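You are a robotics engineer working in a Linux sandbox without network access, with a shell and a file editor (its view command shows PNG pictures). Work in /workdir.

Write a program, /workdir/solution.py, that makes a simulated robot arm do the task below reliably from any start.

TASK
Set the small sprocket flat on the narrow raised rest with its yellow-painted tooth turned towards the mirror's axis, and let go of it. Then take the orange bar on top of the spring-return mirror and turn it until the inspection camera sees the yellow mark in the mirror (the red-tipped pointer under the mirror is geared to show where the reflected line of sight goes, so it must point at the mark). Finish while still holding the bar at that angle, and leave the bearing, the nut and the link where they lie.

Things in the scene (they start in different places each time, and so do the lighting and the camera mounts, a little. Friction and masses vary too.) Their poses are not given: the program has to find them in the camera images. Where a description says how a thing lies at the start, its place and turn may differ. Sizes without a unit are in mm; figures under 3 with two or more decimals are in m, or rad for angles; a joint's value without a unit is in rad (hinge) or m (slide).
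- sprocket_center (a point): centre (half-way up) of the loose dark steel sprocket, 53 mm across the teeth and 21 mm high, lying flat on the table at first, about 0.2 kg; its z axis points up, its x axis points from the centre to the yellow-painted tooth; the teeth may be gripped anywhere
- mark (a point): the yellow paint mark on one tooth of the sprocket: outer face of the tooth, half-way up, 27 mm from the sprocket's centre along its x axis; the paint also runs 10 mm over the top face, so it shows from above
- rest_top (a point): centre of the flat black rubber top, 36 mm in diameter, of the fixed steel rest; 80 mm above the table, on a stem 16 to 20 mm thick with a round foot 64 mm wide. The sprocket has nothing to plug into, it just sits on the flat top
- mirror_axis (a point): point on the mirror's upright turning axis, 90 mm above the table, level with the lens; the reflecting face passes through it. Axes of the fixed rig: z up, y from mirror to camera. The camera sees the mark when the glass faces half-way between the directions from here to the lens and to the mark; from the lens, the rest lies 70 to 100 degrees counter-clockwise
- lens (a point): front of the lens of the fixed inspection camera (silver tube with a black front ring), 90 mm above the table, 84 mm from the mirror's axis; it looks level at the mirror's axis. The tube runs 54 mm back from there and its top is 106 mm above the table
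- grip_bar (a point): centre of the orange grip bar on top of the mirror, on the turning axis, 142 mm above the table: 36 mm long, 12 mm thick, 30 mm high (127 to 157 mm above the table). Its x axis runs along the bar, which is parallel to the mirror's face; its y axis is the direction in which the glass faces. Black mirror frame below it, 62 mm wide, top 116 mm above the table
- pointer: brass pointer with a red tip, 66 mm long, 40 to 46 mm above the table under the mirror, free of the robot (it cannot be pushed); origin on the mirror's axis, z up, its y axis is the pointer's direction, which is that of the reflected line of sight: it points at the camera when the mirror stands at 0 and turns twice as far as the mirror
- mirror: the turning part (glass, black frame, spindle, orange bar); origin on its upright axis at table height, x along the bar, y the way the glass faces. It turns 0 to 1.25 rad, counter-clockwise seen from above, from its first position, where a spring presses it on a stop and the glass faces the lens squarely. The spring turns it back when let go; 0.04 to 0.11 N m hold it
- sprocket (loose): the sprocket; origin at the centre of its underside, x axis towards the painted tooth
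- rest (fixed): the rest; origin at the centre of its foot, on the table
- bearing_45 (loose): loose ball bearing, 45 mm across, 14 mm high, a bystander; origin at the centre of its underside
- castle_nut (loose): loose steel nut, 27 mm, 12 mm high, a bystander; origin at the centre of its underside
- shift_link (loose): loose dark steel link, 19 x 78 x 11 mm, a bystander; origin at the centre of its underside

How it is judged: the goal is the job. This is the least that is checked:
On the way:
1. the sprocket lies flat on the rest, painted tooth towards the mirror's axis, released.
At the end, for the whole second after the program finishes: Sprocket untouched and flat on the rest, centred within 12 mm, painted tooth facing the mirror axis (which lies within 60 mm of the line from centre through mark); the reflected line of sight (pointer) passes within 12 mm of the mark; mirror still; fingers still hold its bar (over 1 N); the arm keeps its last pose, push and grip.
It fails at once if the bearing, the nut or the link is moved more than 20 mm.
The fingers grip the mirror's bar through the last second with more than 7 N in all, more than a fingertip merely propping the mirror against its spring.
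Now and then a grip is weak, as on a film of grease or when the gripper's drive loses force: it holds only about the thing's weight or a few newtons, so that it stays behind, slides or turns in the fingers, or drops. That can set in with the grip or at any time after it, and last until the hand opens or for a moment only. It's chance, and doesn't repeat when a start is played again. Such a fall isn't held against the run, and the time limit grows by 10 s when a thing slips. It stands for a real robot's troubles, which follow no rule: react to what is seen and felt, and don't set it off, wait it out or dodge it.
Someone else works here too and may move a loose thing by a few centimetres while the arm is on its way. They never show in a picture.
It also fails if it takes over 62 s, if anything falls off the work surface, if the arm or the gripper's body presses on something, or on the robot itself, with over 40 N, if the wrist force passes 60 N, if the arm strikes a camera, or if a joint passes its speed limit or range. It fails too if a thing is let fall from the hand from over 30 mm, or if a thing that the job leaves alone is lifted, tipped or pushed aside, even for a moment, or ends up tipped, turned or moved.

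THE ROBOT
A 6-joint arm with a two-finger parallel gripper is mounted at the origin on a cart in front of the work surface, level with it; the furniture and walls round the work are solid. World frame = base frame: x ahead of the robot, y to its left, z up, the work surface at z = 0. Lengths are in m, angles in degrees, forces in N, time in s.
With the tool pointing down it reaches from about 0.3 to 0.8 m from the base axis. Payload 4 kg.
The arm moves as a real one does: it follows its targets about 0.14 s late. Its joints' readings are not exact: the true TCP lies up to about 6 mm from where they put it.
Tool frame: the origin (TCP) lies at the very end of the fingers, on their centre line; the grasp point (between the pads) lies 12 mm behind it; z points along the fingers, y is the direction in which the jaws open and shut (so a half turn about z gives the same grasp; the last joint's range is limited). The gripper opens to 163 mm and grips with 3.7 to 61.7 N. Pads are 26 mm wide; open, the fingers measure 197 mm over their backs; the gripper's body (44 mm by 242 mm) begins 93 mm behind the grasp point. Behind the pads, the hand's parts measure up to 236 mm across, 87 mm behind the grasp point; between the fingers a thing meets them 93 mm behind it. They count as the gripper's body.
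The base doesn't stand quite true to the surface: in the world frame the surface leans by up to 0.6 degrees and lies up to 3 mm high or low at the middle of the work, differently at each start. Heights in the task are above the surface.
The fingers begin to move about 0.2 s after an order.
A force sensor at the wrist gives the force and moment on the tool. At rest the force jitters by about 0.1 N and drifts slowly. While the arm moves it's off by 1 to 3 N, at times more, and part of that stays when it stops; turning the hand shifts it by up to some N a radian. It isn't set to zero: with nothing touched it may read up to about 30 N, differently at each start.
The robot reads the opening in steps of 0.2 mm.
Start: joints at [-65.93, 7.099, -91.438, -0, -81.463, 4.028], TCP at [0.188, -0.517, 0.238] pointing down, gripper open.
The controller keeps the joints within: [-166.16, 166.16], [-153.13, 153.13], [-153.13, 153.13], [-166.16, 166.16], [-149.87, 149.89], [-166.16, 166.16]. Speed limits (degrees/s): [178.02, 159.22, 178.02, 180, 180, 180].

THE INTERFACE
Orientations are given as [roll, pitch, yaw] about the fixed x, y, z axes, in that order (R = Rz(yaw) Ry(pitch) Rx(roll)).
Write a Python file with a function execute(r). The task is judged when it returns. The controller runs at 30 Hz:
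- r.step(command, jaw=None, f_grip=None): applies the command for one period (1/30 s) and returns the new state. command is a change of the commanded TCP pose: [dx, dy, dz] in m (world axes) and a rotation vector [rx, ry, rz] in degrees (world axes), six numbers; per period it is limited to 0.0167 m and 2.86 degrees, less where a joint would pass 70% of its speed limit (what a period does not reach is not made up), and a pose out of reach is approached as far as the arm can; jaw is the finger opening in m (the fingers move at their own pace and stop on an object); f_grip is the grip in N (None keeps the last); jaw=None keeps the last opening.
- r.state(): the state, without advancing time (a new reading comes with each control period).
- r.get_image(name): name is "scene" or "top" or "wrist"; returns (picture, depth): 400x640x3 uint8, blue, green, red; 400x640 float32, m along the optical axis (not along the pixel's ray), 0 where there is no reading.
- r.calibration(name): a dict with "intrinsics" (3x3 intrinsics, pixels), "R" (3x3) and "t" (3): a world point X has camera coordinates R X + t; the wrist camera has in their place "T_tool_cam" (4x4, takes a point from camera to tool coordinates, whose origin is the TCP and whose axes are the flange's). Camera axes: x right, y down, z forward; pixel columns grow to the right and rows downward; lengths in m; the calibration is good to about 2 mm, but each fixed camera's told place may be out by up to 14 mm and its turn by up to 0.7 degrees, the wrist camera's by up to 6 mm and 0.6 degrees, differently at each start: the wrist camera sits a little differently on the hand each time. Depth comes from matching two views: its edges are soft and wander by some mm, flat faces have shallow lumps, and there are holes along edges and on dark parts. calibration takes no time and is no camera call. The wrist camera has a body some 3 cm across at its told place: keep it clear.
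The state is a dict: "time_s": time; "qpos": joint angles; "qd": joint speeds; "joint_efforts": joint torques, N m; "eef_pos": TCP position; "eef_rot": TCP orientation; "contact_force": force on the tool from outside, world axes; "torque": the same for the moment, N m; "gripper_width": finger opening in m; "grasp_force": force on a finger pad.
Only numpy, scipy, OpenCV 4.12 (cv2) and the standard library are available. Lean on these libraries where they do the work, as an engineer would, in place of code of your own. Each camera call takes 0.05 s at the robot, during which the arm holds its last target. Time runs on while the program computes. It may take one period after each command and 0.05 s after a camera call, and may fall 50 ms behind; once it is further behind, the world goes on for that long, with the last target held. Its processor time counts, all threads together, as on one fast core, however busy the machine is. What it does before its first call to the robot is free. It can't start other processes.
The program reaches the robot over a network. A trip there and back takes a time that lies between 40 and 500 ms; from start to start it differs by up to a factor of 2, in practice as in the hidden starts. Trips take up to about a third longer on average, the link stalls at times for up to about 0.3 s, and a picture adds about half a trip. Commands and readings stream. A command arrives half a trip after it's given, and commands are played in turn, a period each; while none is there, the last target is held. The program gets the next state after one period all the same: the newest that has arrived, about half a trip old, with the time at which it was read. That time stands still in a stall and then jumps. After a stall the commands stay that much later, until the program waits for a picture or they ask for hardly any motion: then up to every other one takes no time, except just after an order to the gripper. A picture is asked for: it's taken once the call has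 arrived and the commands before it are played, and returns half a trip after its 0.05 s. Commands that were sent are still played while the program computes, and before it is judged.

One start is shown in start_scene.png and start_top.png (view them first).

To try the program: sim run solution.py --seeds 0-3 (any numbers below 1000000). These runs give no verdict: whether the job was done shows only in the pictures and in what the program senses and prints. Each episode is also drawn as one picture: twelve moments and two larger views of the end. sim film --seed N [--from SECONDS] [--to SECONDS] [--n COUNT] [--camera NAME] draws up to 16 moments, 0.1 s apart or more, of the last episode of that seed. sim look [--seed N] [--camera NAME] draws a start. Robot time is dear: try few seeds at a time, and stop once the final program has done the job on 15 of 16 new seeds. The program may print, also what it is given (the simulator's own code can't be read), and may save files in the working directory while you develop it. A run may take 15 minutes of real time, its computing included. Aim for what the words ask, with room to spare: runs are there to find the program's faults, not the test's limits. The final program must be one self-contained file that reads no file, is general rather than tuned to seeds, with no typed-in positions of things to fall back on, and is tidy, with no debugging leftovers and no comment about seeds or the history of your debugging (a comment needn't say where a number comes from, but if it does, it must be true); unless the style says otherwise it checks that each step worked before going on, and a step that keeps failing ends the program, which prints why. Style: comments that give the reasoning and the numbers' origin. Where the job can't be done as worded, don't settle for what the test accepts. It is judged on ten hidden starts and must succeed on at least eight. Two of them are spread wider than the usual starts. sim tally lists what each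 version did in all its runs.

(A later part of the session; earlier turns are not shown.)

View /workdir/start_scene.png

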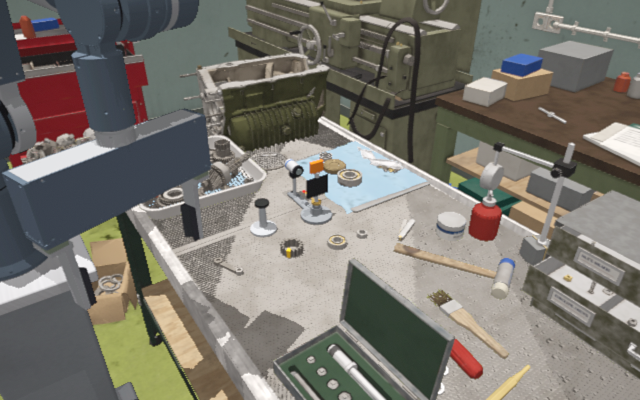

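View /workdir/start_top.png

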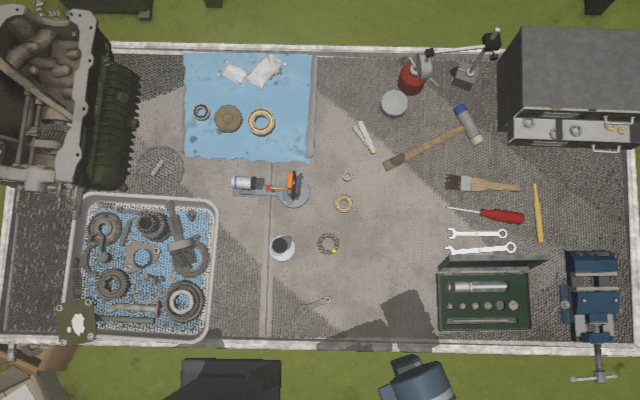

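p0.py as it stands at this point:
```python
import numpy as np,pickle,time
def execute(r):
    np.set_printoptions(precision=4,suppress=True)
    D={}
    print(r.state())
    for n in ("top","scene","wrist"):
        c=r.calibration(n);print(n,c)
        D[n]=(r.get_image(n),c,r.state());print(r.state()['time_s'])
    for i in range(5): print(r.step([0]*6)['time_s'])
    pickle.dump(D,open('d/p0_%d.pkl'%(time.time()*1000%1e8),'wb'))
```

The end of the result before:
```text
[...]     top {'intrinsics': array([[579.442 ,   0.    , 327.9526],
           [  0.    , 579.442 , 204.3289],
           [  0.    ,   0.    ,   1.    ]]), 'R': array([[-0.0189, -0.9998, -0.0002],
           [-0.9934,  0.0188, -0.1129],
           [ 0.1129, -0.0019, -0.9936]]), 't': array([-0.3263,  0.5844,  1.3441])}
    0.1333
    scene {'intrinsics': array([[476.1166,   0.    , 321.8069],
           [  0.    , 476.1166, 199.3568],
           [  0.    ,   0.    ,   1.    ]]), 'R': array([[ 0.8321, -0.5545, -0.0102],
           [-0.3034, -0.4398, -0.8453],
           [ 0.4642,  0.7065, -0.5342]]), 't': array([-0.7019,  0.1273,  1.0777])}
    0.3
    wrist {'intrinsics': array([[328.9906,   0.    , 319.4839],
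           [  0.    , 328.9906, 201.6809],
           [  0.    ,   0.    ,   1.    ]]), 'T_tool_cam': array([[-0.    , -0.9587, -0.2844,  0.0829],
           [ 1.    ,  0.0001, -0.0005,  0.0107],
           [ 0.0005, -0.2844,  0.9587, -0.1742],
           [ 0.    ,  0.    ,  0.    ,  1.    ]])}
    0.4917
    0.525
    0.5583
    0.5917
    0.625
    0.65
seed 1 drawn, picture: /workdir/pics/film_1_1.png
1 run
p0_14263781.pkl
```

```bash
cd /workdir; cat > ut.py <<'E'
import numpy as np,cv2,pickle,glob
from scipy.spatial.transform import Rotation as Rot
np.set_printoptions(precision=4,suppress=True,linewidth=160)
def cloud(dep,c,s):
    K=c['intrinsics'];v,u=np.mgrid[:400,:640]
    P=np.stack([(u-K[0,2])/K[0,0]*dep,(v-K[1,2])/K[1,1]*dep,dep],-1)
    if 'R' in c: return (P-c['t'])@c['R']
    T=c['T_tool_cam'];R=Rot.from_euler('xyz',s['eef_rot'],degrees=True).as_matrix()
    return (P@T[:3,:3].T+T[:3,3])@R.T+s['eef_pos']
def hm(P,dep,lo=-.01,hi=.17):
    h=cv2.applyColorMap(np.clip((P[...,2]-lo)/(hi-lo)*255,0,255).astype(np.uint8),cv2.COLORMAP_TURBO);h[dep==0]=0;return h
E
python3 -c "
from ut import *
D=pickle.load(open(glob.glob('d/p0*')[0],'rb'))
rows=[]
for n in D:
    (im,dep),c,s=D[n];P=cloud(dep,c,s);rows.append(np.hstack([im,hm(P,dep)]))
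    if n=='top':
        for nm,(u,v) in dict(bar=(311,187),rest=(314,263),spr=(394,263),tube=(260,197),box=(480,253),tray=(210,250),gear=(110,120),edge=(300,322),oil=(405,50),stand=(482,20),cab=(550,50)).items():print(nm,P[v,u],cv2.cvtColor(im,cv2.COLOR_BGR2HSV)[v,u])
        z=np.hstack([cv2.resize(a[150:310,200:456],None,fx=2.5,fy=2.5,interpolation=0) for a in (im,hm(P,dep))]);rows.append(z)
    if 'R' in c: print(-c['R'].T@c['t'])
cv2.imwrite('m.png',np.vstack(rows))"
```

View /workdir/m.png

```text
bar [ 0.6077 -0.3     0.1214] [ 14 229 223]
rest [ 0.4395 -0.3028  0.0745] [23 25 41]
spr [ 0.4368 -0.4942 -0.0058] [ 17  54 133]
tube [ 0.5901 -0.1836  0.0998] [ 24  33 191]
box [ 0.4564 -0.6974  0.0161] [30 50 76]
tray [ 0.4757 -0.054   0.0164] [ 24  34 186]
gear [0.7808 0.1682 0.0788] [28 71 50]
edge [ 0.302  -0.2658  0.0065] [ 17  58 110]
oil [ 0.4226 -0.3346  1.4014] [12 55 69]
stand [ 0.9397 -0.6685  0.233 ] [30 47 38]
cab [ 0.8866 -0.8235  0.1938] [23 33 93]
[ 0.4226 -0.3346  1.4014]
[ 0.1224 -1.0946  0.6762]
```

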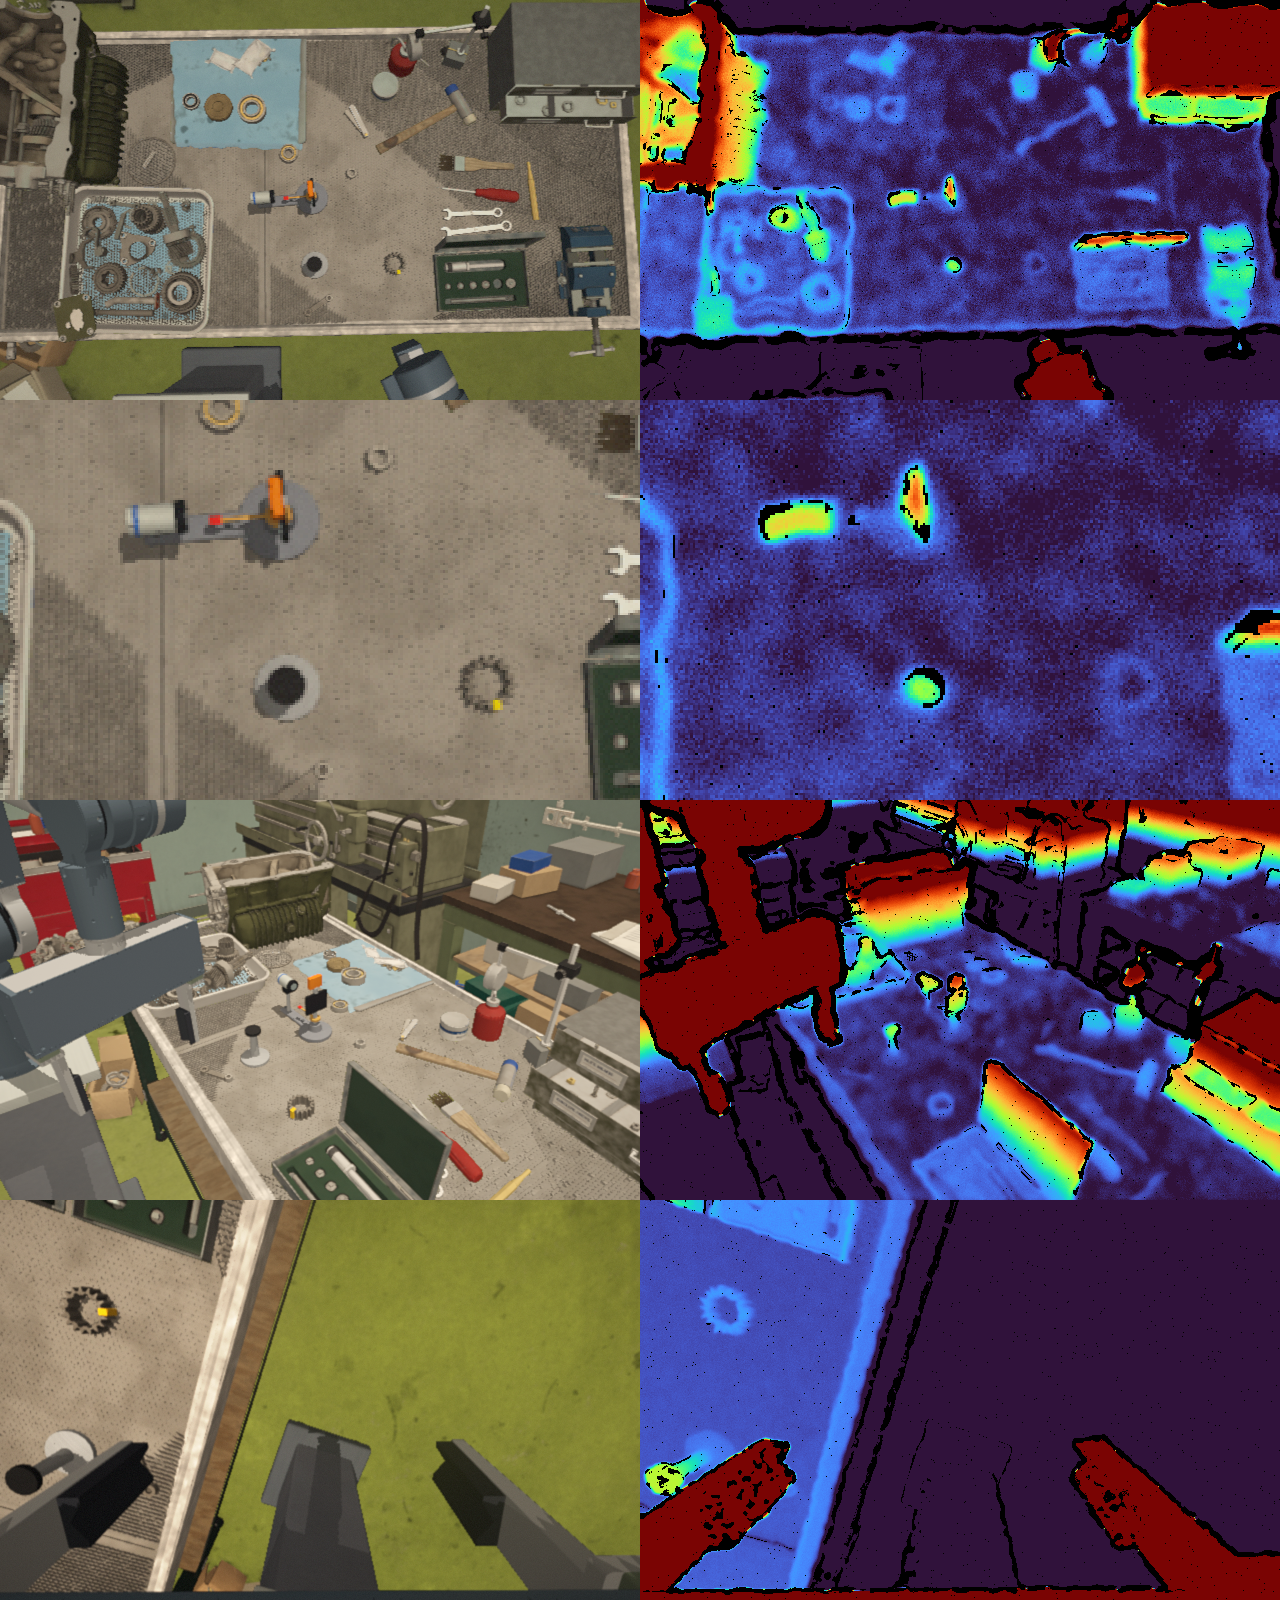

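```bash
cd /workdir; cat > p1.py <<'E'
import numpy as np,pickle,time
from scipy.spatial.transform import Rotation as Rot
def execute(r):
    np.set_printoptions(precision=4,suppress=True,linewidth=170)
    D=[];s=r.state();P=[s['eef_pos'].copy(),s['eef_rot'][2]]
    def go(p,yaw,jaw=None):
        p=np.array(p);d=p-P[0];a=yaw-P[1]
        n=int(30*max(np.linalg.norm(d)/.4*1.6,abs(a)/80*1.6,.4))
        for w in np.diff(.5-.5*np.cos(np.linspace(0,np.pi,n+1))): s=r.step([*(d*w),0,0,a*w],jaw=jaw)
        P[:]=[p,yaw]
        for i in range(25):
            s=r.step([0]*6)
            if i%6==0: print('  ',i,(s['eef_pos']-p)*1e3,s['eef_rot'],s['contact_force'],round(s['gripper_width'],4))
        im=r.get_image('wrist');s=r.state();D.append((im,r.calibration('wrist'),s));print(s['time_s'],s['qpos'])
    go([.437,-.494,.22],-90,.09)
    go([.437,-.494,.10],-90)
    go([.437,-.494,.045],-90)
    go([.437,-.494,.22],-90,.05)
    go([.52,-.3,.22],0,.05)
    go([.607,-.3,.18],0,.04)
    go([.607,-.3,.18],40,.012)
    go([.607,-.3,.18],-140,.0)
    go([.38,-.3,.18],0,.053)
    go([.38,-.3,.11],0,.053)
    pickle.dump(D,open('d/p1.pkl','wb'))
E
sim run p1.py --seeds 1; python3 -c "
from ut import *
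D=pickle.load(open('d/p1.pkl','rb'))
R=[np.hstack([im,hm(cloud(dep,c,s),dep,-.01,.2)]) for (im,dep),c,s in D]
cv2.imwrite('m.png',np.vstack([R[i] for i in (0,1,2,9)]));cv2.imwrite('m2.png',np.vstack(R[4:8]))"
```

View /workdir/m.png

View /workdir/m2.png

```text
seed 1: ran (23.99 s)
  peaks (forces smoothed over 0.04 s; joint_speed as a share of its limit): {'wrist_N': 2.23, 'joint_speed': 0.46}
  printed:
       0 [-24.753   -3.8651   2.2233] [-179.9032   -0.1072  -87.8119] [ 1.2965 -5.3738 -2.2382] 0.0901
       6 [-1.4049 -1.1532 -0.5545] [-179.9616   -0.0335  -89.6339] [ 0.5237 -4.9175 -2.3915] 0.0901
       12 [-1.0798 -0.3872 -0.4367] [179.9653   0.0378 -90.0485] [ 0.351  -5.3843 -2.143 ] 0.0901
       18 [-0.6898 -0.2916 -0.0431] [179.9814   0.0225 -90.0557] [-0.0673 -4.8063 -1.9994] 0.0901
       24 [-0.1145 -0.1248  0.3642] [-179.9938   -0.0024  -90.0117] [-0.0753 -4.9499 -2.1199] 0.0901
    1.9917 [-45.1536  24.9566 -72.1108   0.0019 -82.9238  44.849 ]
       0 [ 1.7928 -1.8348 49.0024] [-179.6894   -0.3074  -90.0018] [ 0.8597 -4.4114 -2.9686] 0.0901
       6 [-0.8481  0.8088  3.9624] [179.8163   0.1894 -90.0015] [ 0.055  -5.089  -3.3988] 0.0901
       12 [ 0.9503 -0.9952  2.5015] [-179.8953   -0.1026  -90.001 ] [ 0.1242 -5.0537 -1.9135] 0.0901
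       18 [ 0.5569 -0.6073  1.5862] [-179.9226   -0.0741  -90.0023] [ 0.1289 -4.7468 -2.2271] 0.0901
       24 [ 0.2666 -0.3005  1.0867] [-179.9519   -0.0449  -90.0009] [ 0.5713 -4.6751 -2.3029] 0.0901
    3.4917 [-45.1519  29.4146 -79.9851   0.0019 -70.5408  44.8488]
       0 [ 0.8234 -0.8681 27.4052] [-179.8561   -0.1417  -89.999 ] [-1.0365 -5.0748 -3.5298] 0.0901
       6 [-2.3169  2.2958 -2.1147] [179.6167   0.3904 -90.0018] [-0.1118 -5.0733 -3.4963] 0.0901
       12 [-1.03    0.9829 -1.875 ] [179.8364   0.1681 -90.0031] [ 0.2338 -4.9826 -2.1383] 0.0901
       18 [-0.5562  0.5009 -0.449 ] [179.9369   0.0648 -90.001 ] [ 0.5551 -4.8846 -2.2252] 0.0901
       24 [-0.52    0.4791 -0.356 ] [179.9443   0.0584 -89.9997] [ 0.1616 -5.2094 -2.3374] 0.0901
    4.9333 [-45.1498  32.7912 -82.0831   0.002  -65.1778  44.8499]
       0 [  1.7024  -1.7499 -30.4257] [-179.6715   -0.3269  -89.9997] [ 0.4499 -5.6681 -1.3519] 0.0501
       6 [ 2.206  -2.2511  1.222 ] [-179.542    -0.4558  -90.0022] [ 0.327  -5.0472 -1.0078] 0.0499
       12 [ 0.2921 -0.3079  1.3206] [-179.89     -0.1059  -89.9989] [ 0.262  -5.1465 -2.1085] 0.0499
       18 [-0.0462 -0.0191  0.2431] [-179.9936   -0.0029  -90.0004] [ 0.0749 -4.8883 -2.3641] 0.0499
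       24 [-0.092   0.0692  0.0849] [179.9882   0.0155 -89.9973] [ 0.1719 -4.8764 -2.2689] 0.0499
    6.6667 [-45.1504  24.9689 -72.1367   0.0021 -82.9234  44.8485]
       0 [-2.9658 -6.2588  0.2052] [-179.919     0.1749   -3.2643] [ 1.9063 -2.7445 -2.4044] 0.0499
       6 [-0.1385 -0.2575  0.1418] [-179.9484    0.098    -0.3391] [ 1.3438 -2.7632 -2.3343] 0.0499
       12 [-0.0954 -0.1437  0.2128] [-179.9764    0.0418   -0.038 ] [ 1.4176 -2.8688 -1.9683] 0.0499
       18 [-0.0693 -0.1638  0.3179] [-179.9908    0.0142   -0.0143] [ 1.1596 -2.837  -2.2394] 0.0499
       24 [-0.0601 -0.1821  0.2999] [-179.9946    0.0051   -0.0136] [ 1.4324 -2.9232 -2.0283] 0.0499
    9.5083 [-26.3123  15.4598 -83.9698   0.0017 -80.5712 -26.2987]
       0 [-45.4267   0.0901  25.079 ] [179.8828  -0.265   -0.0132] [ 1.8662 -2.5585 -1.8698] 0.0408
       6 [-4.3601  0.7222 -3.0407] [-179.8292    0.3889    0.1628] [ 3.1137 -3.4019 -2.9345] 0.04
       12 [-1.6936  0.6123 -0.2359] [-179.9577    0.0965    0.0355] [ 1.848  -3.0566 -1.9879] 0.04
       18 [-0.0505 -0.0674  2.6558] [179.9276  -0.1802   0.0078] [ 1.6642 -2.9802 -2.4805] 0.04
       24 [ 0.2182 -0.1897  2.254 ] [179.934   -0.1632   0.0007] [ 1.6651 -2.7702 -2.1983] 0.04
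    10.95 [-23.0401  28.8403 -71.4996   0.0024 -79.6225 -23.0358]
       0 [ 0.1276 -0.1591  0.385 ] [179.9783  -0.018   33.6222] [ 1.331  -1.8768 -2.5325] 0.0121
       6 [ 0.1415 -0.1492  0.3989] [179.9751  -0.016   39.2062] [ 1.0505 -2.2843 -2.3124] 0.0121
       12 [ 0.1241 -0.1402  0.3772] [179.9791  -0.0149  39.9204] [ 0.6895 -1.9716 -2.1887] 0.0121
       18 [ 0.1313 -0.1484  0.388 ] [179.9758  -0.0148  39.9852] [ 0.6683 -1.836  -2.2603] 0.0121
       24 [ 0.1061 -0.1367  0.2539] [179.9864  -0.0106  39.993 ] [ 0.8218 -1.779  -2.3824] 0.0121
    12.775 [-23.0403  28.8838 -71.4833   0.0011 -79.6218 -63.0367]
       0 [ 0.0887 -0.1422  0.1662] [-179.9936    0.0057 -137.5234] [-1.0169 -4.9209 -2.1403] 0.0004
       6 [ 0.0532 -0.126   0.1834] [-179.9991    0.0046 -139.6765] [-1.262  -4.913  -2.1961] 0.0004
       12 [-0.0198 -0.0907  0.1673] [ 179.9885   -0.0031 -139.9788] [-1.3362 -4.5787 -2.0074] 0.0004
       18 [-0.0179 -0.0828  0.1665] [ 179.9877   -0.0015 -140.0044] [-1.3547 -4.8722 -2.1351] 0.0004
       24 [-0.0261 -0.0831  0.1463] [ 179.9869   -0.0032 -140.005 ] [-1.1423 -5.0316 -2.1405] 0.0004
    17.3917 [-23.0414  28.8861 -71.4837   0.0039 -79.6422 116.9633]
       0 [6.4293 1.779  1.486 ] [-179.9778    0.0317   -2.9103] [ 1.3213 -2.3894 -1.8972] 0.0529
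       6 [1.9057 1.3144 1.2622] [-179.9975   -0.0022   -0.2661] [ 1.5447 -2.7477 -2.3588] 0.0529
       12 [0.5388 0.3744 0.5494] [-179.9887    0.0107    0.0368] [ 1.349  -3.0988 -2.2149] 0.0529
       18 [0.1354 0.0623 0.2579] [-179.9838    0.0163    0.0153] [ 1.5935 -2.776  -1.9753] 0.0529
       24 [ 0.0215 -0.0346  0.1888] [-179.9866    0.0156    0.0037] [ 1.5937 -3.014  -2.2001] 0.0529
    21.225 [ -33.7202   -1.3086 -106.8423    0.0037  -74.4643  -33.7224]
       0 [ 1.845  -1.2548 34.565 ] [179.7278  -0.4143   0.0019] [ 1.7294 -2.4647 -1.4465] 0.0529
       6 [-2.039   1.3143  0.872 ] [-179.8049    0.2881   -0.0005] [ 1.0093 -2.5674 -2.7092] 0.0529
       12 [-0.3636  0.2059  0.2448] [-179.9737    0.0355    0.0019] [ 1.1823 -2.8937 -2.3669] 0.0529
       18 [-0.2044  0.0759  0.269 ] [-179.9931    0.0062   -0.0021] [ 1.5204 -2.5508 -2.2239] 0.0529
       24 [-0.2043  0.0866  0.2478] [-179.9926    0.0081   -0.0013] [ 1.4728 -3.0308 -2.099 ] 0.0529
    22.65 [ -33.7205    2.6189 -111.2632    0.0025  -66.1276  -33.7221]
seed 1 drawn, picture: /workdir/pics/film_2_1.png
1 run
```

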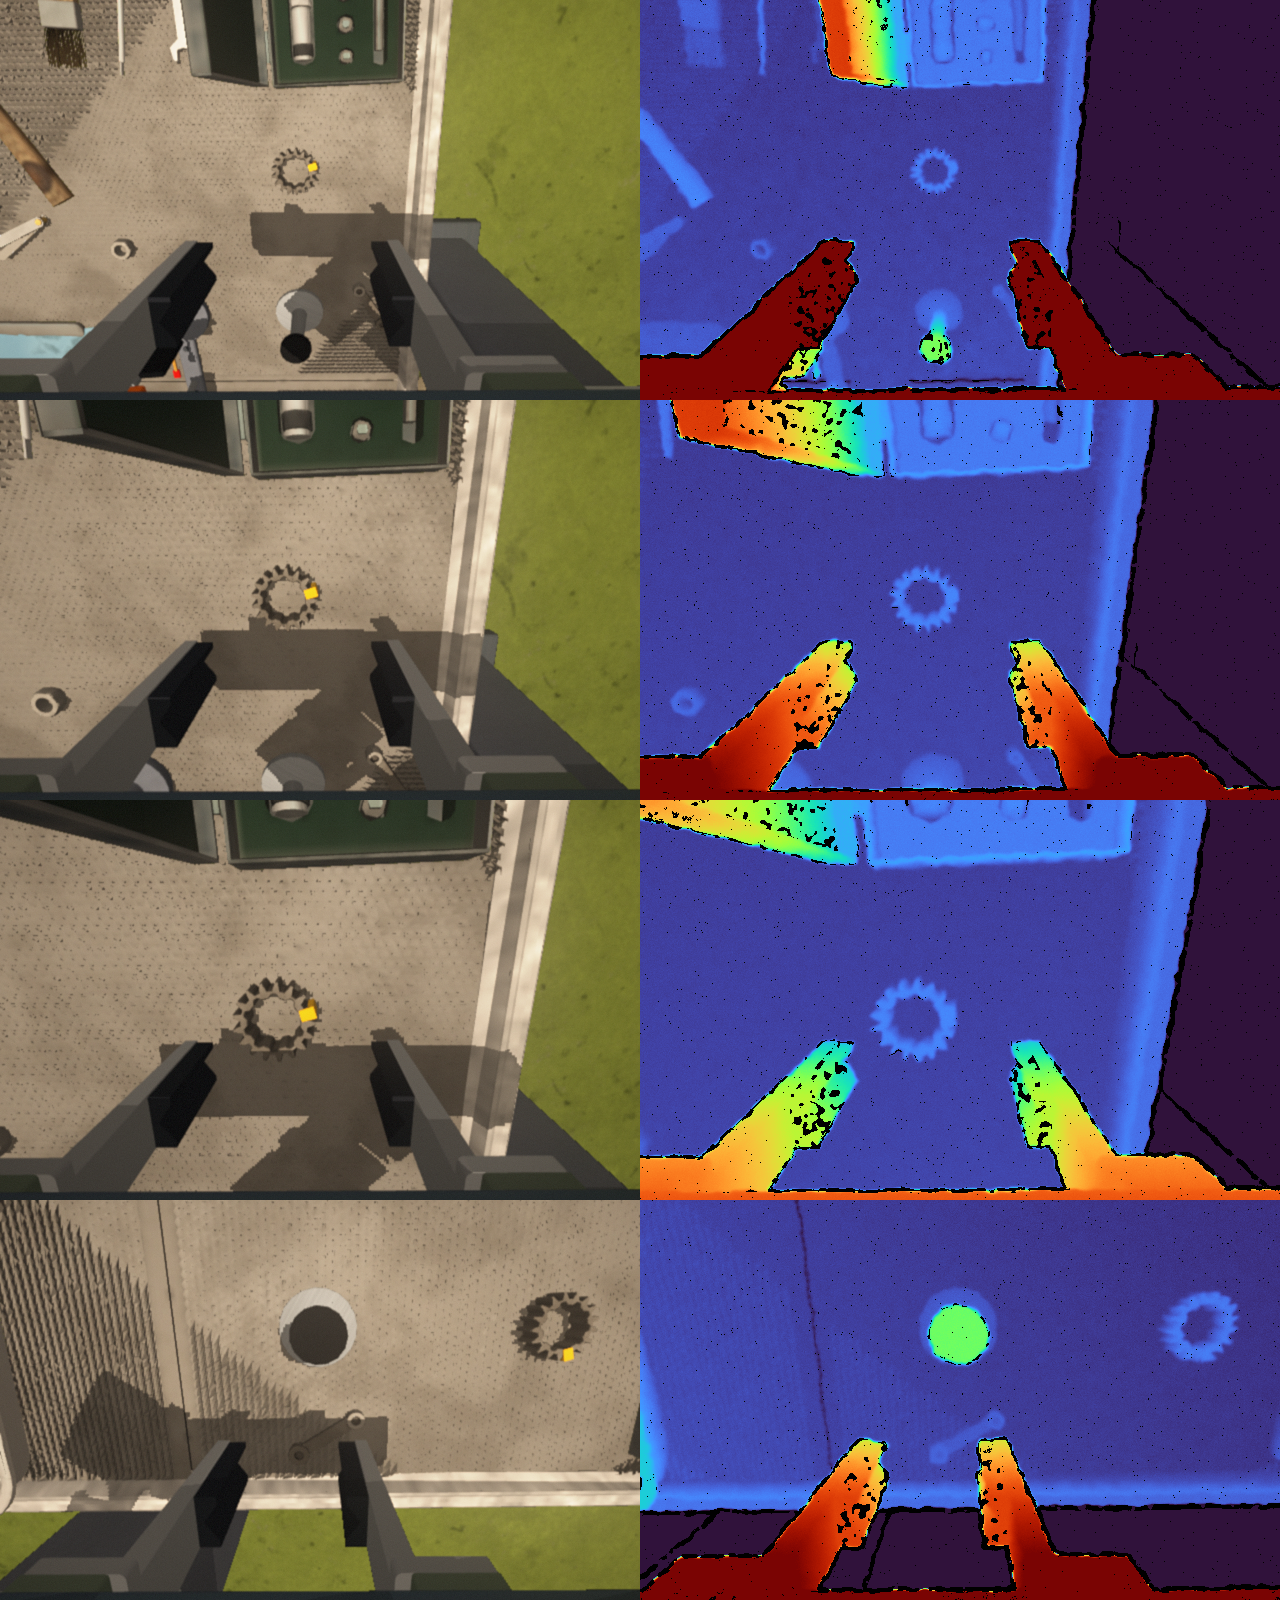

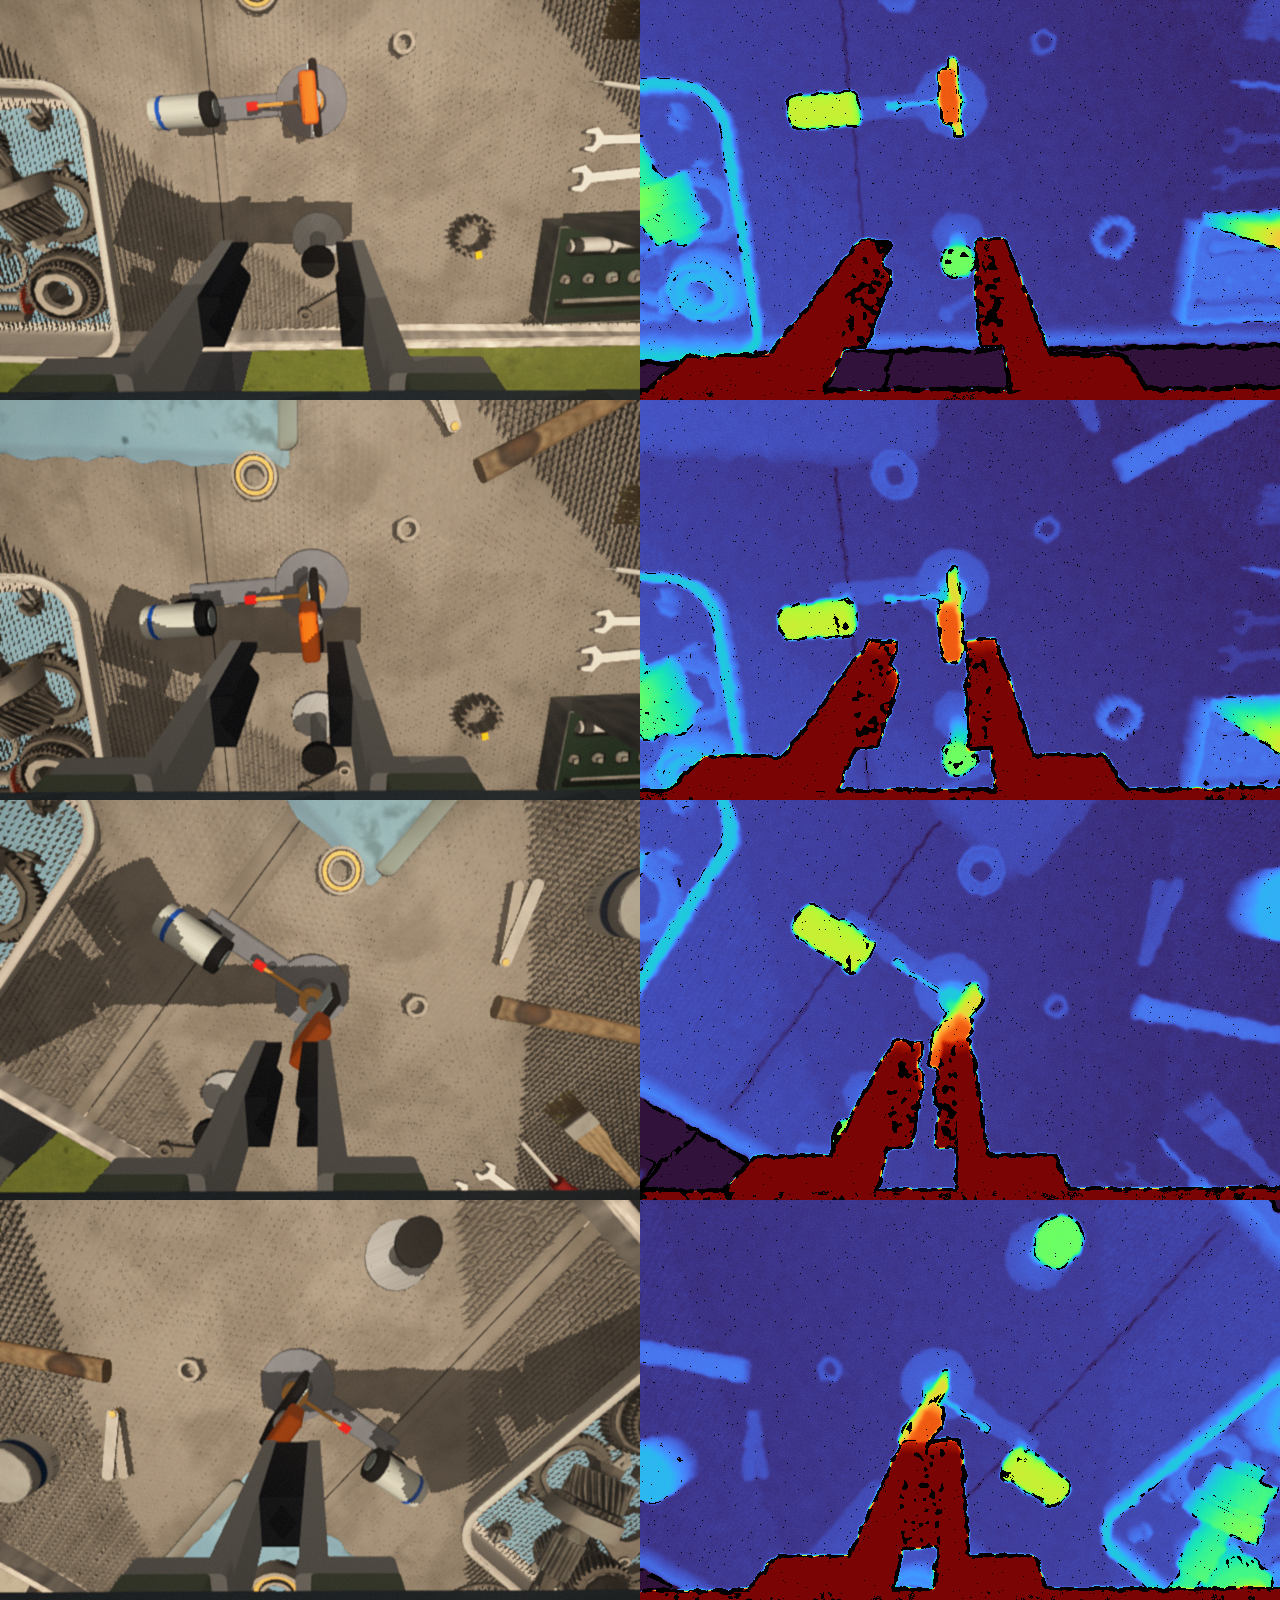

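```bash
cd /workdir; cat > a1.py <<'E'
from ut import *
D=pickle.load(open('d/p1.pkl','rb'))
tiles=[]
for i,((im,dep),c,s) in enumerate(D):
    P=cloud(dep,c,s);ok=dep>0;hsv=cv2.cvtColor(im,cv2.COLOR_BGR2HSV);H,S,V=[hsv[...,k].astype(int) for k in range(3)]
    Q=P[ok&(abs(P[...,2])<.02)][::7];m=np.ones(len(Q),bool)
    for t in (.006,.003,.002,.0015):
        A=np.c_[Q[:,:2]-[.5,-.35],np.ones(len(Q))];k=np.linalg.lstsq(A[m],Q[m,2],rcond=None)[0];m=abs(A@k-Q[:,2])<t
    h=P[...,2]-((P[...,:2]-[.5,-.35])@k[:2]+k[2])
    print(i,'plane',k,np.std((A@k-Q[:,2])[m]))
    for nm,p,lo,hi in (('spr',(.437,-.494),.012,.03),('rest',(.44,-.303),.07,.09),('bar',(.607,-.3),.15,.165)):
        m=ok&(np.linalg.norm(P[...,:2]-p,axis=2)<.045)&(h>lo)&(h<hi)
        if m.sum()>20:print('   ',nm,m.sum(),P[m].mean(0),np.percentile(h[m],[50,90]))
    for nm,m in (('yel',(H>19)&(H<35)&(S>170)&(V>100)),('red',((H<6)|(H>174))&(S>170)&(V>130)&(h>.02)&(h<.06)),('or',(H>6)&(H<19)&(S>170)&(h>.15))):
        m=m&ok
        if m.sum()>5:print('   ',nm,m.sum(),np.median(P[m],0),np.median(h[m]),np.median(hsv[m],0))
    T=c['T_tool_cam'];R=Rot.from_euler('xyz',s['eef_rot'],degrees=True).as_matrix();L=(P-s['eef_pos'])@R
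    if i in(0,4,9):
        m=ok&(L[...,2]<.02)&(L[...,2]>-.07);q=L[m];t=np.zeros((500,1280,3),np.uint8)+60
        for a,off in((1,400),(0,1000)):
            u=(q[:,a]*5000+off).astype(int);v=(q[:,2]*5000+380).astype(int);g=(u>=0)&(u<1280);t[v[g],u[g]]=np.where((q[g,1]>0)[:,None],[0,255,255],[255,255,0]);cv2.line(t,(off,0),(off,499),(0,0,255))
        cv2.line(t,(0,380),(1279,380),(0,0,255));tiles.append(t)
(im,dep),c,s=D[2]
tiles=tiles[:2]+[np.hstack([cv2.resize(a[165:272,225:332],(640,640),interpolation=cv2.INTER_CUBIC) for a in(im,hm(cloud(dep,c,s),dep,0,.03))])]
cv2.imwrite('m.png',np.vstack(tiles))
im=D[9][0][0];cv2.imwrite('m2.png',cv2.resize(((im[220:400,150:430]/255)**.6*255).astype(np.uint8),None,fx=4,fy=4,interpolation=cv2.INTER_CUBIC))
E
python3 a1.py
```

View /workdir/m.png

View /workdir/m2.png

```text
0 plane [0.     0.0092 0.0044] 0.0007283788128539363
    spr 719 [ 0.4553 -0.5038  0.0201] [0.0174 0.0203]
    rest 478 [ 0.4545 -0.3119  0.0836] [0.0797 0.0807]
    yel 75 [ 0.4338 -0.5087  0.023 ] 0.020033245364974802 [ 26. 213. 249.]
    red 41 [ 0.6152 -0.2371  0.0428] 0.03726352747549531 [  1. 233. 241.]
    or 13 [ 0.5862 -0.3438  0.171 ] 0.16650343075212176 [ 10. 229. 134.]
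1 plane [-0.0014  0.0097  0.0048] 0.0006545888717551314
    spr 1593 [ 0.4542 -0.5037  0.0215] [0.0188 0.0211]
    yel 145 [ 0.4333 -0.5101  0.0242] 0.020894399081541705 [ 26. 219. 248.]
2 plane [-0.0012  0.0093  0.0052] 0.0006225063555108885
    spr 2613 [ 0.4534 -0.5056  0.0224] [0.0194 0.0214]
    yel 221 [ 0.4331 -0.511   0.0252] 0.021391597690083884 [ 25. 223. 246.]
3 plane [-0.      0.0087  0.0043] 0.0007347008062410824
    spr 700 [ 0.455  -0.5036  0.0201] [0.0175 0.0202]
    rest 440 [ 0.4539 -0.3129  0.0837] [0.0798 0.0809]
    yel 88 [ 0.4325 -0.5082  0.0215] 0.01859556452544353 [ 26.  208.5 243. ]
4 plane [-0.0117  0.0127  0.0017] 0.0007379865108396242
    spr 819 [ 0.446  -0.5002  0.0177] [0.0176 0.0202]
    rest 674 [ 0.4445 -0.309   0.0817] [0.0795 0.0807]
    bar 725 [ 0.6084 -0.3031  0.1575] [0.1569 0.1581]
    yel 45 [ 0.4231 -0.5084  0.0202] 0.019631415384487417 [ 24. 215. 246.]
    red 93 [ 0.601  -0.2411  0.0434] 0.04154814355176234 [  2. 211. 241.]
    or 725 [ 0.6082 -0.3031  0.1579] 0.15688809887704974 [ 14. 212. 247.]
5 plane [-0.0115  0.0125  0.0018] 0.0007241764633700744
    spr 928 [ 0.4453 -0.501   0.0179] [0.0177 0.0204]
    rest 694 [ 0.4448 -0.3095  0.0818] [0.0795 0.0806]
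    bar 813 [ 0.6093 -0.3039  0.1575] [0.1569 0.1579]
    yel 42 [ 0.4215 -0.509   0.02  ] 0.01933362018098833 [ 24. 222. 242.]
    red 81 [ 0.6014 -0.2421  0.0429] 0.040888733287897217 [  1. 225. 240.]
    or 781 [ 0.6103 -0.3045  0.158 ] 0.15691304807994816 [ 11. 229. 204.]
6 plane [-0.0117  0.0086  0.0028] 0.0007662579214142753
    rest 48 [ 0.448  -0.3003  0.0847] [0.0807 0.0874]
    bar 524 [ 0.6083 -0.3037  0.1582] [0.1563 0.1605]
    yel 16 [-0.9273 -0.0265 -0.8208] -0.8440069494512268 [ 31. 172. 106.]
    red 132 [ 0.5996 -0.2487  0.0407] 0.03812643529985239 [  1. 218. 235.]
    or 523 [ 0.6127 -0.3039  0.1583] 0.15639239172664268 [ 10. 221. 145.]
7 plane [-0.0021  0.0097  0.0018] 0.0007604493690075623
    rest 1763 [ 0.4541 -0.3176  0.0816] [0.0798 0.0809]
    bar 531 [ 0.608  -0.3131  0.158 ] [0.1565 0.1579]
    red 66 [ 0.6115 -0.2495  0.0433] 0.040757312784877986 [  1. 222. 240.]
    or 532 [ 0.6074 -0.3133  0.1585] 0.1565552058632301 [ 10. 224. 153.]
8 plane [-0.0115  0.0132  0.0012] 0.0007317863168490509
    spr 1314 [ 0.4459 -0.5014  0.0175] [0.0183 0.0209]
    rest 1367 [ 0.4453 -0.3085  0.0816] [0.0797 0.0807]
    yel 77 [ 0.4245 -0.5082  0.0207] 0.020690426161370335 [ 25. 213. 248.]
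9 plane [-0.0115  0.013   0.0013] 0.0007050845841525394
    spr 2383 [ 0.4455 -0.5017  0.018 ] [0.0188 0.0212]
    rest 2513 [ 0.4452 -0.3097  0.082 ] [0.0798 0.0807]
    yel 120 [ 0.4244 -0.509   0.0212] 0.021020230145084327 [ 25. 216. 247.]
```

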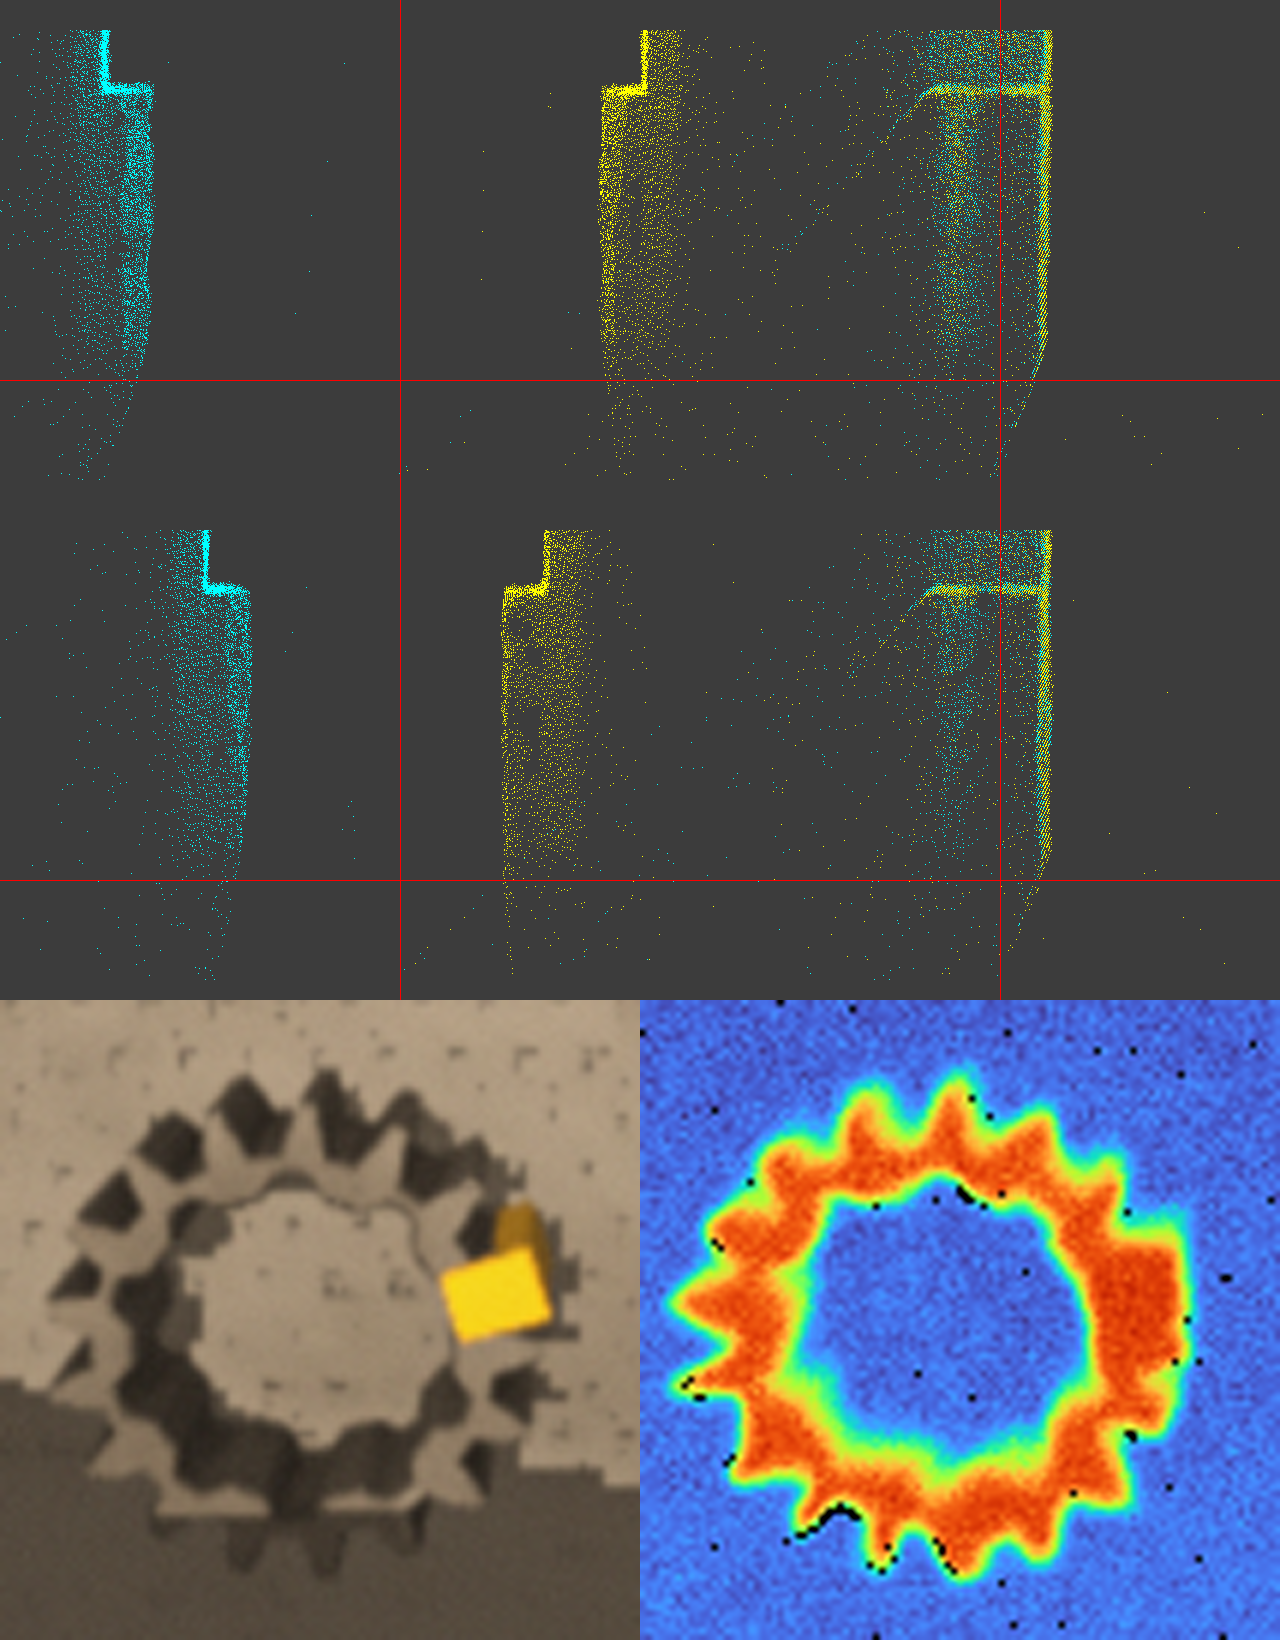

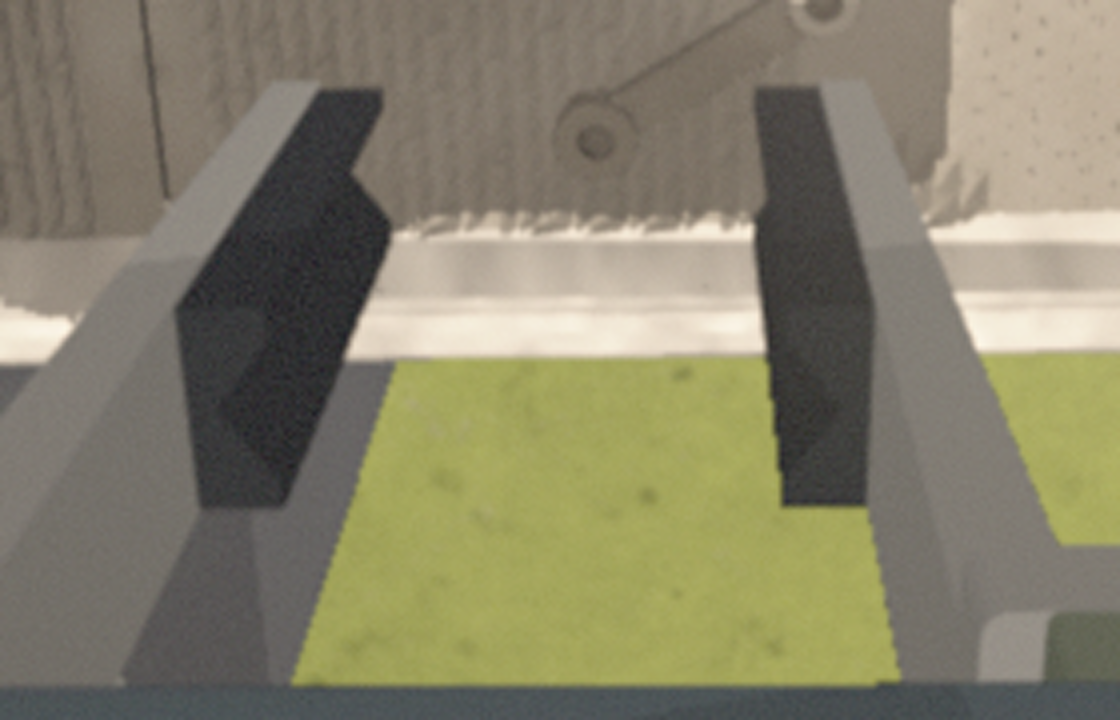

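```bash
cd /workdir; cat > p0.py <<'E'
import numpy as np,pickle,time
def execute(r):
    D={}
    for n in ("top","scene","wrist"):
        D[n]=(r.get_image(n),r.calibration(n),r.state())
    f='d/p0_%d.pkl'%(time.time()*1000%1e8);print(f,r.state()['time_s'],r.calibration('wrist')['T_tool_cam'][:3,3])
    pickle.dump(D,open(f,'wb'))
E
sim run p0.py --seeds 2-8 | grep d/p0
cat > a2.py <<'E'
from ut import *
for f in sorted(glob.glob('d/p0*')):
    (im,dep),c,s=pickle.load(open(f,'rb'))['wrist']
    R=Rot.from_euler('xyz',s['eef_rot'],degrees=True).as_matrix();L=(cloud(dep,c,s)-s['eef_pos'])@R*1e3
    B=cv2.GaussianBlur(L,(5,5),1.2);N=np.cross(np.gradient(B,axis=0),np.gradient(B,axis=1));N/=np.linalg.norm(N,axis=2,keepdims=True)+1e-9
    ok=(cv2.erode((dep>0).astype('u1'),np.ones((7,7)))>0)&(L[...,2]<0)&(L[...,2]>-95)&(abs(L[...,0])<25);w=s['gripper_width']*500
    out=[]
    for sg in(-1,1):
        m=ok&(L[...,1]*sg>0);md=lambda mm,k:(round(float(np.median(L[mm][:,k])),1),int(mm.sum()))
        out+=[md(m&(N[...,0]>.9)&(L[...,2]>-50),0),md(m&(N[...,0]>.9)&(L[...,2]<-62),0),md(m&(N[...,1]*sg<-.9)&(L[...,2]<-62),1),md(m&(N[...,2]<-.9)&(abs(L[...,2]+58)<9),2)]
    print(w,out)
v=((N*.5+.5)*255).astype('u1');v[dep==0]=0
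cv2.imwrite('m.png',cv2.resize(np.vstack([im[220:],v[220:]]),None,fx=2.4,fy=2.4))
E
python3 a2.py 2>/dev/null
```

View /workdir/m.png

```text
    d/p0_17085062.pkl 0.6167 [ 0.08288763  0.01072811 -0.17423528]
    d/p0_17079506.pkl 0.4 [ 0.08289115  0.01072064 -0.17422256]
    d/p0_17083165.pkl 0.4583 [ 0.08289685  0.01071711 -0.17422506]
    d/p0_17083350.pkl 0.6333 [ 0.08288717  0.01072694 -0.1742312 ]
    d/p0_17094947.pkl 0.575 [ 0.08289346  0.01071923 -0.17422367]
    d/p0_17099076.pkl 0.3917 [ 0.08289628  0.01071818 -0.1742268 ]
    d/p0_17098585.pkl 0.4583 [ 0.08288627  0.01072879 -0.17423421]
81.648 [(8.6, 426), (9.1, 200), (-95.6, 2273), (-58.1, 52), (8.9, 853), (9.8, 761), (85.8, 2293), (-57.7, 162)]
81.648 [(11.8, 165), (12.3, 404), (-91.0, 2435), (-60.5, 168), (11.6, 327), (12.6, 780), (89.8, 2596), (-59.6, 119)]
81.648 [(12.7, 290), (13.2, 445), (-90.1, 2208), (-54.0, 62), (13.6, 419), (14.0, 497), (88.9, 1930), (-53.4, 191)]
81.648 [(16.2, 322), (16.4, 252), (-89.7, 1829), (-54.8, 139), (15.6, 301), (15.8, 482), (91.0, 2138), (-54.9, 53)]
81.648 [(7.4, 291), (7.6, 350), (-91.1, 2522), (-55.6, 88), (6.5, 419), (6.8, 736), (90.5, 2360), (-56.4, 216)]
81.648 [(11.0, 179), (11.4, 368), (-89.8, 2642), (-61.7, 137), (11.0, 393), (11.9, 660), (91.8, 3035), (-60.9, 209)]
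81.648 [(10.5, 392), (11.0, 340), (-93.5, 2251), (-58.2, 223), (9.6, 311), (10.1, 756), (87.1, 2470), (-59.1, 139)]
81.648 [(11.0, 381), (11.5, 353), (-92.4, 2280), (-59.1, 150), (12.0, 452), (12.9, 703), (87.5, 2757), (-59.5, 258)]
```

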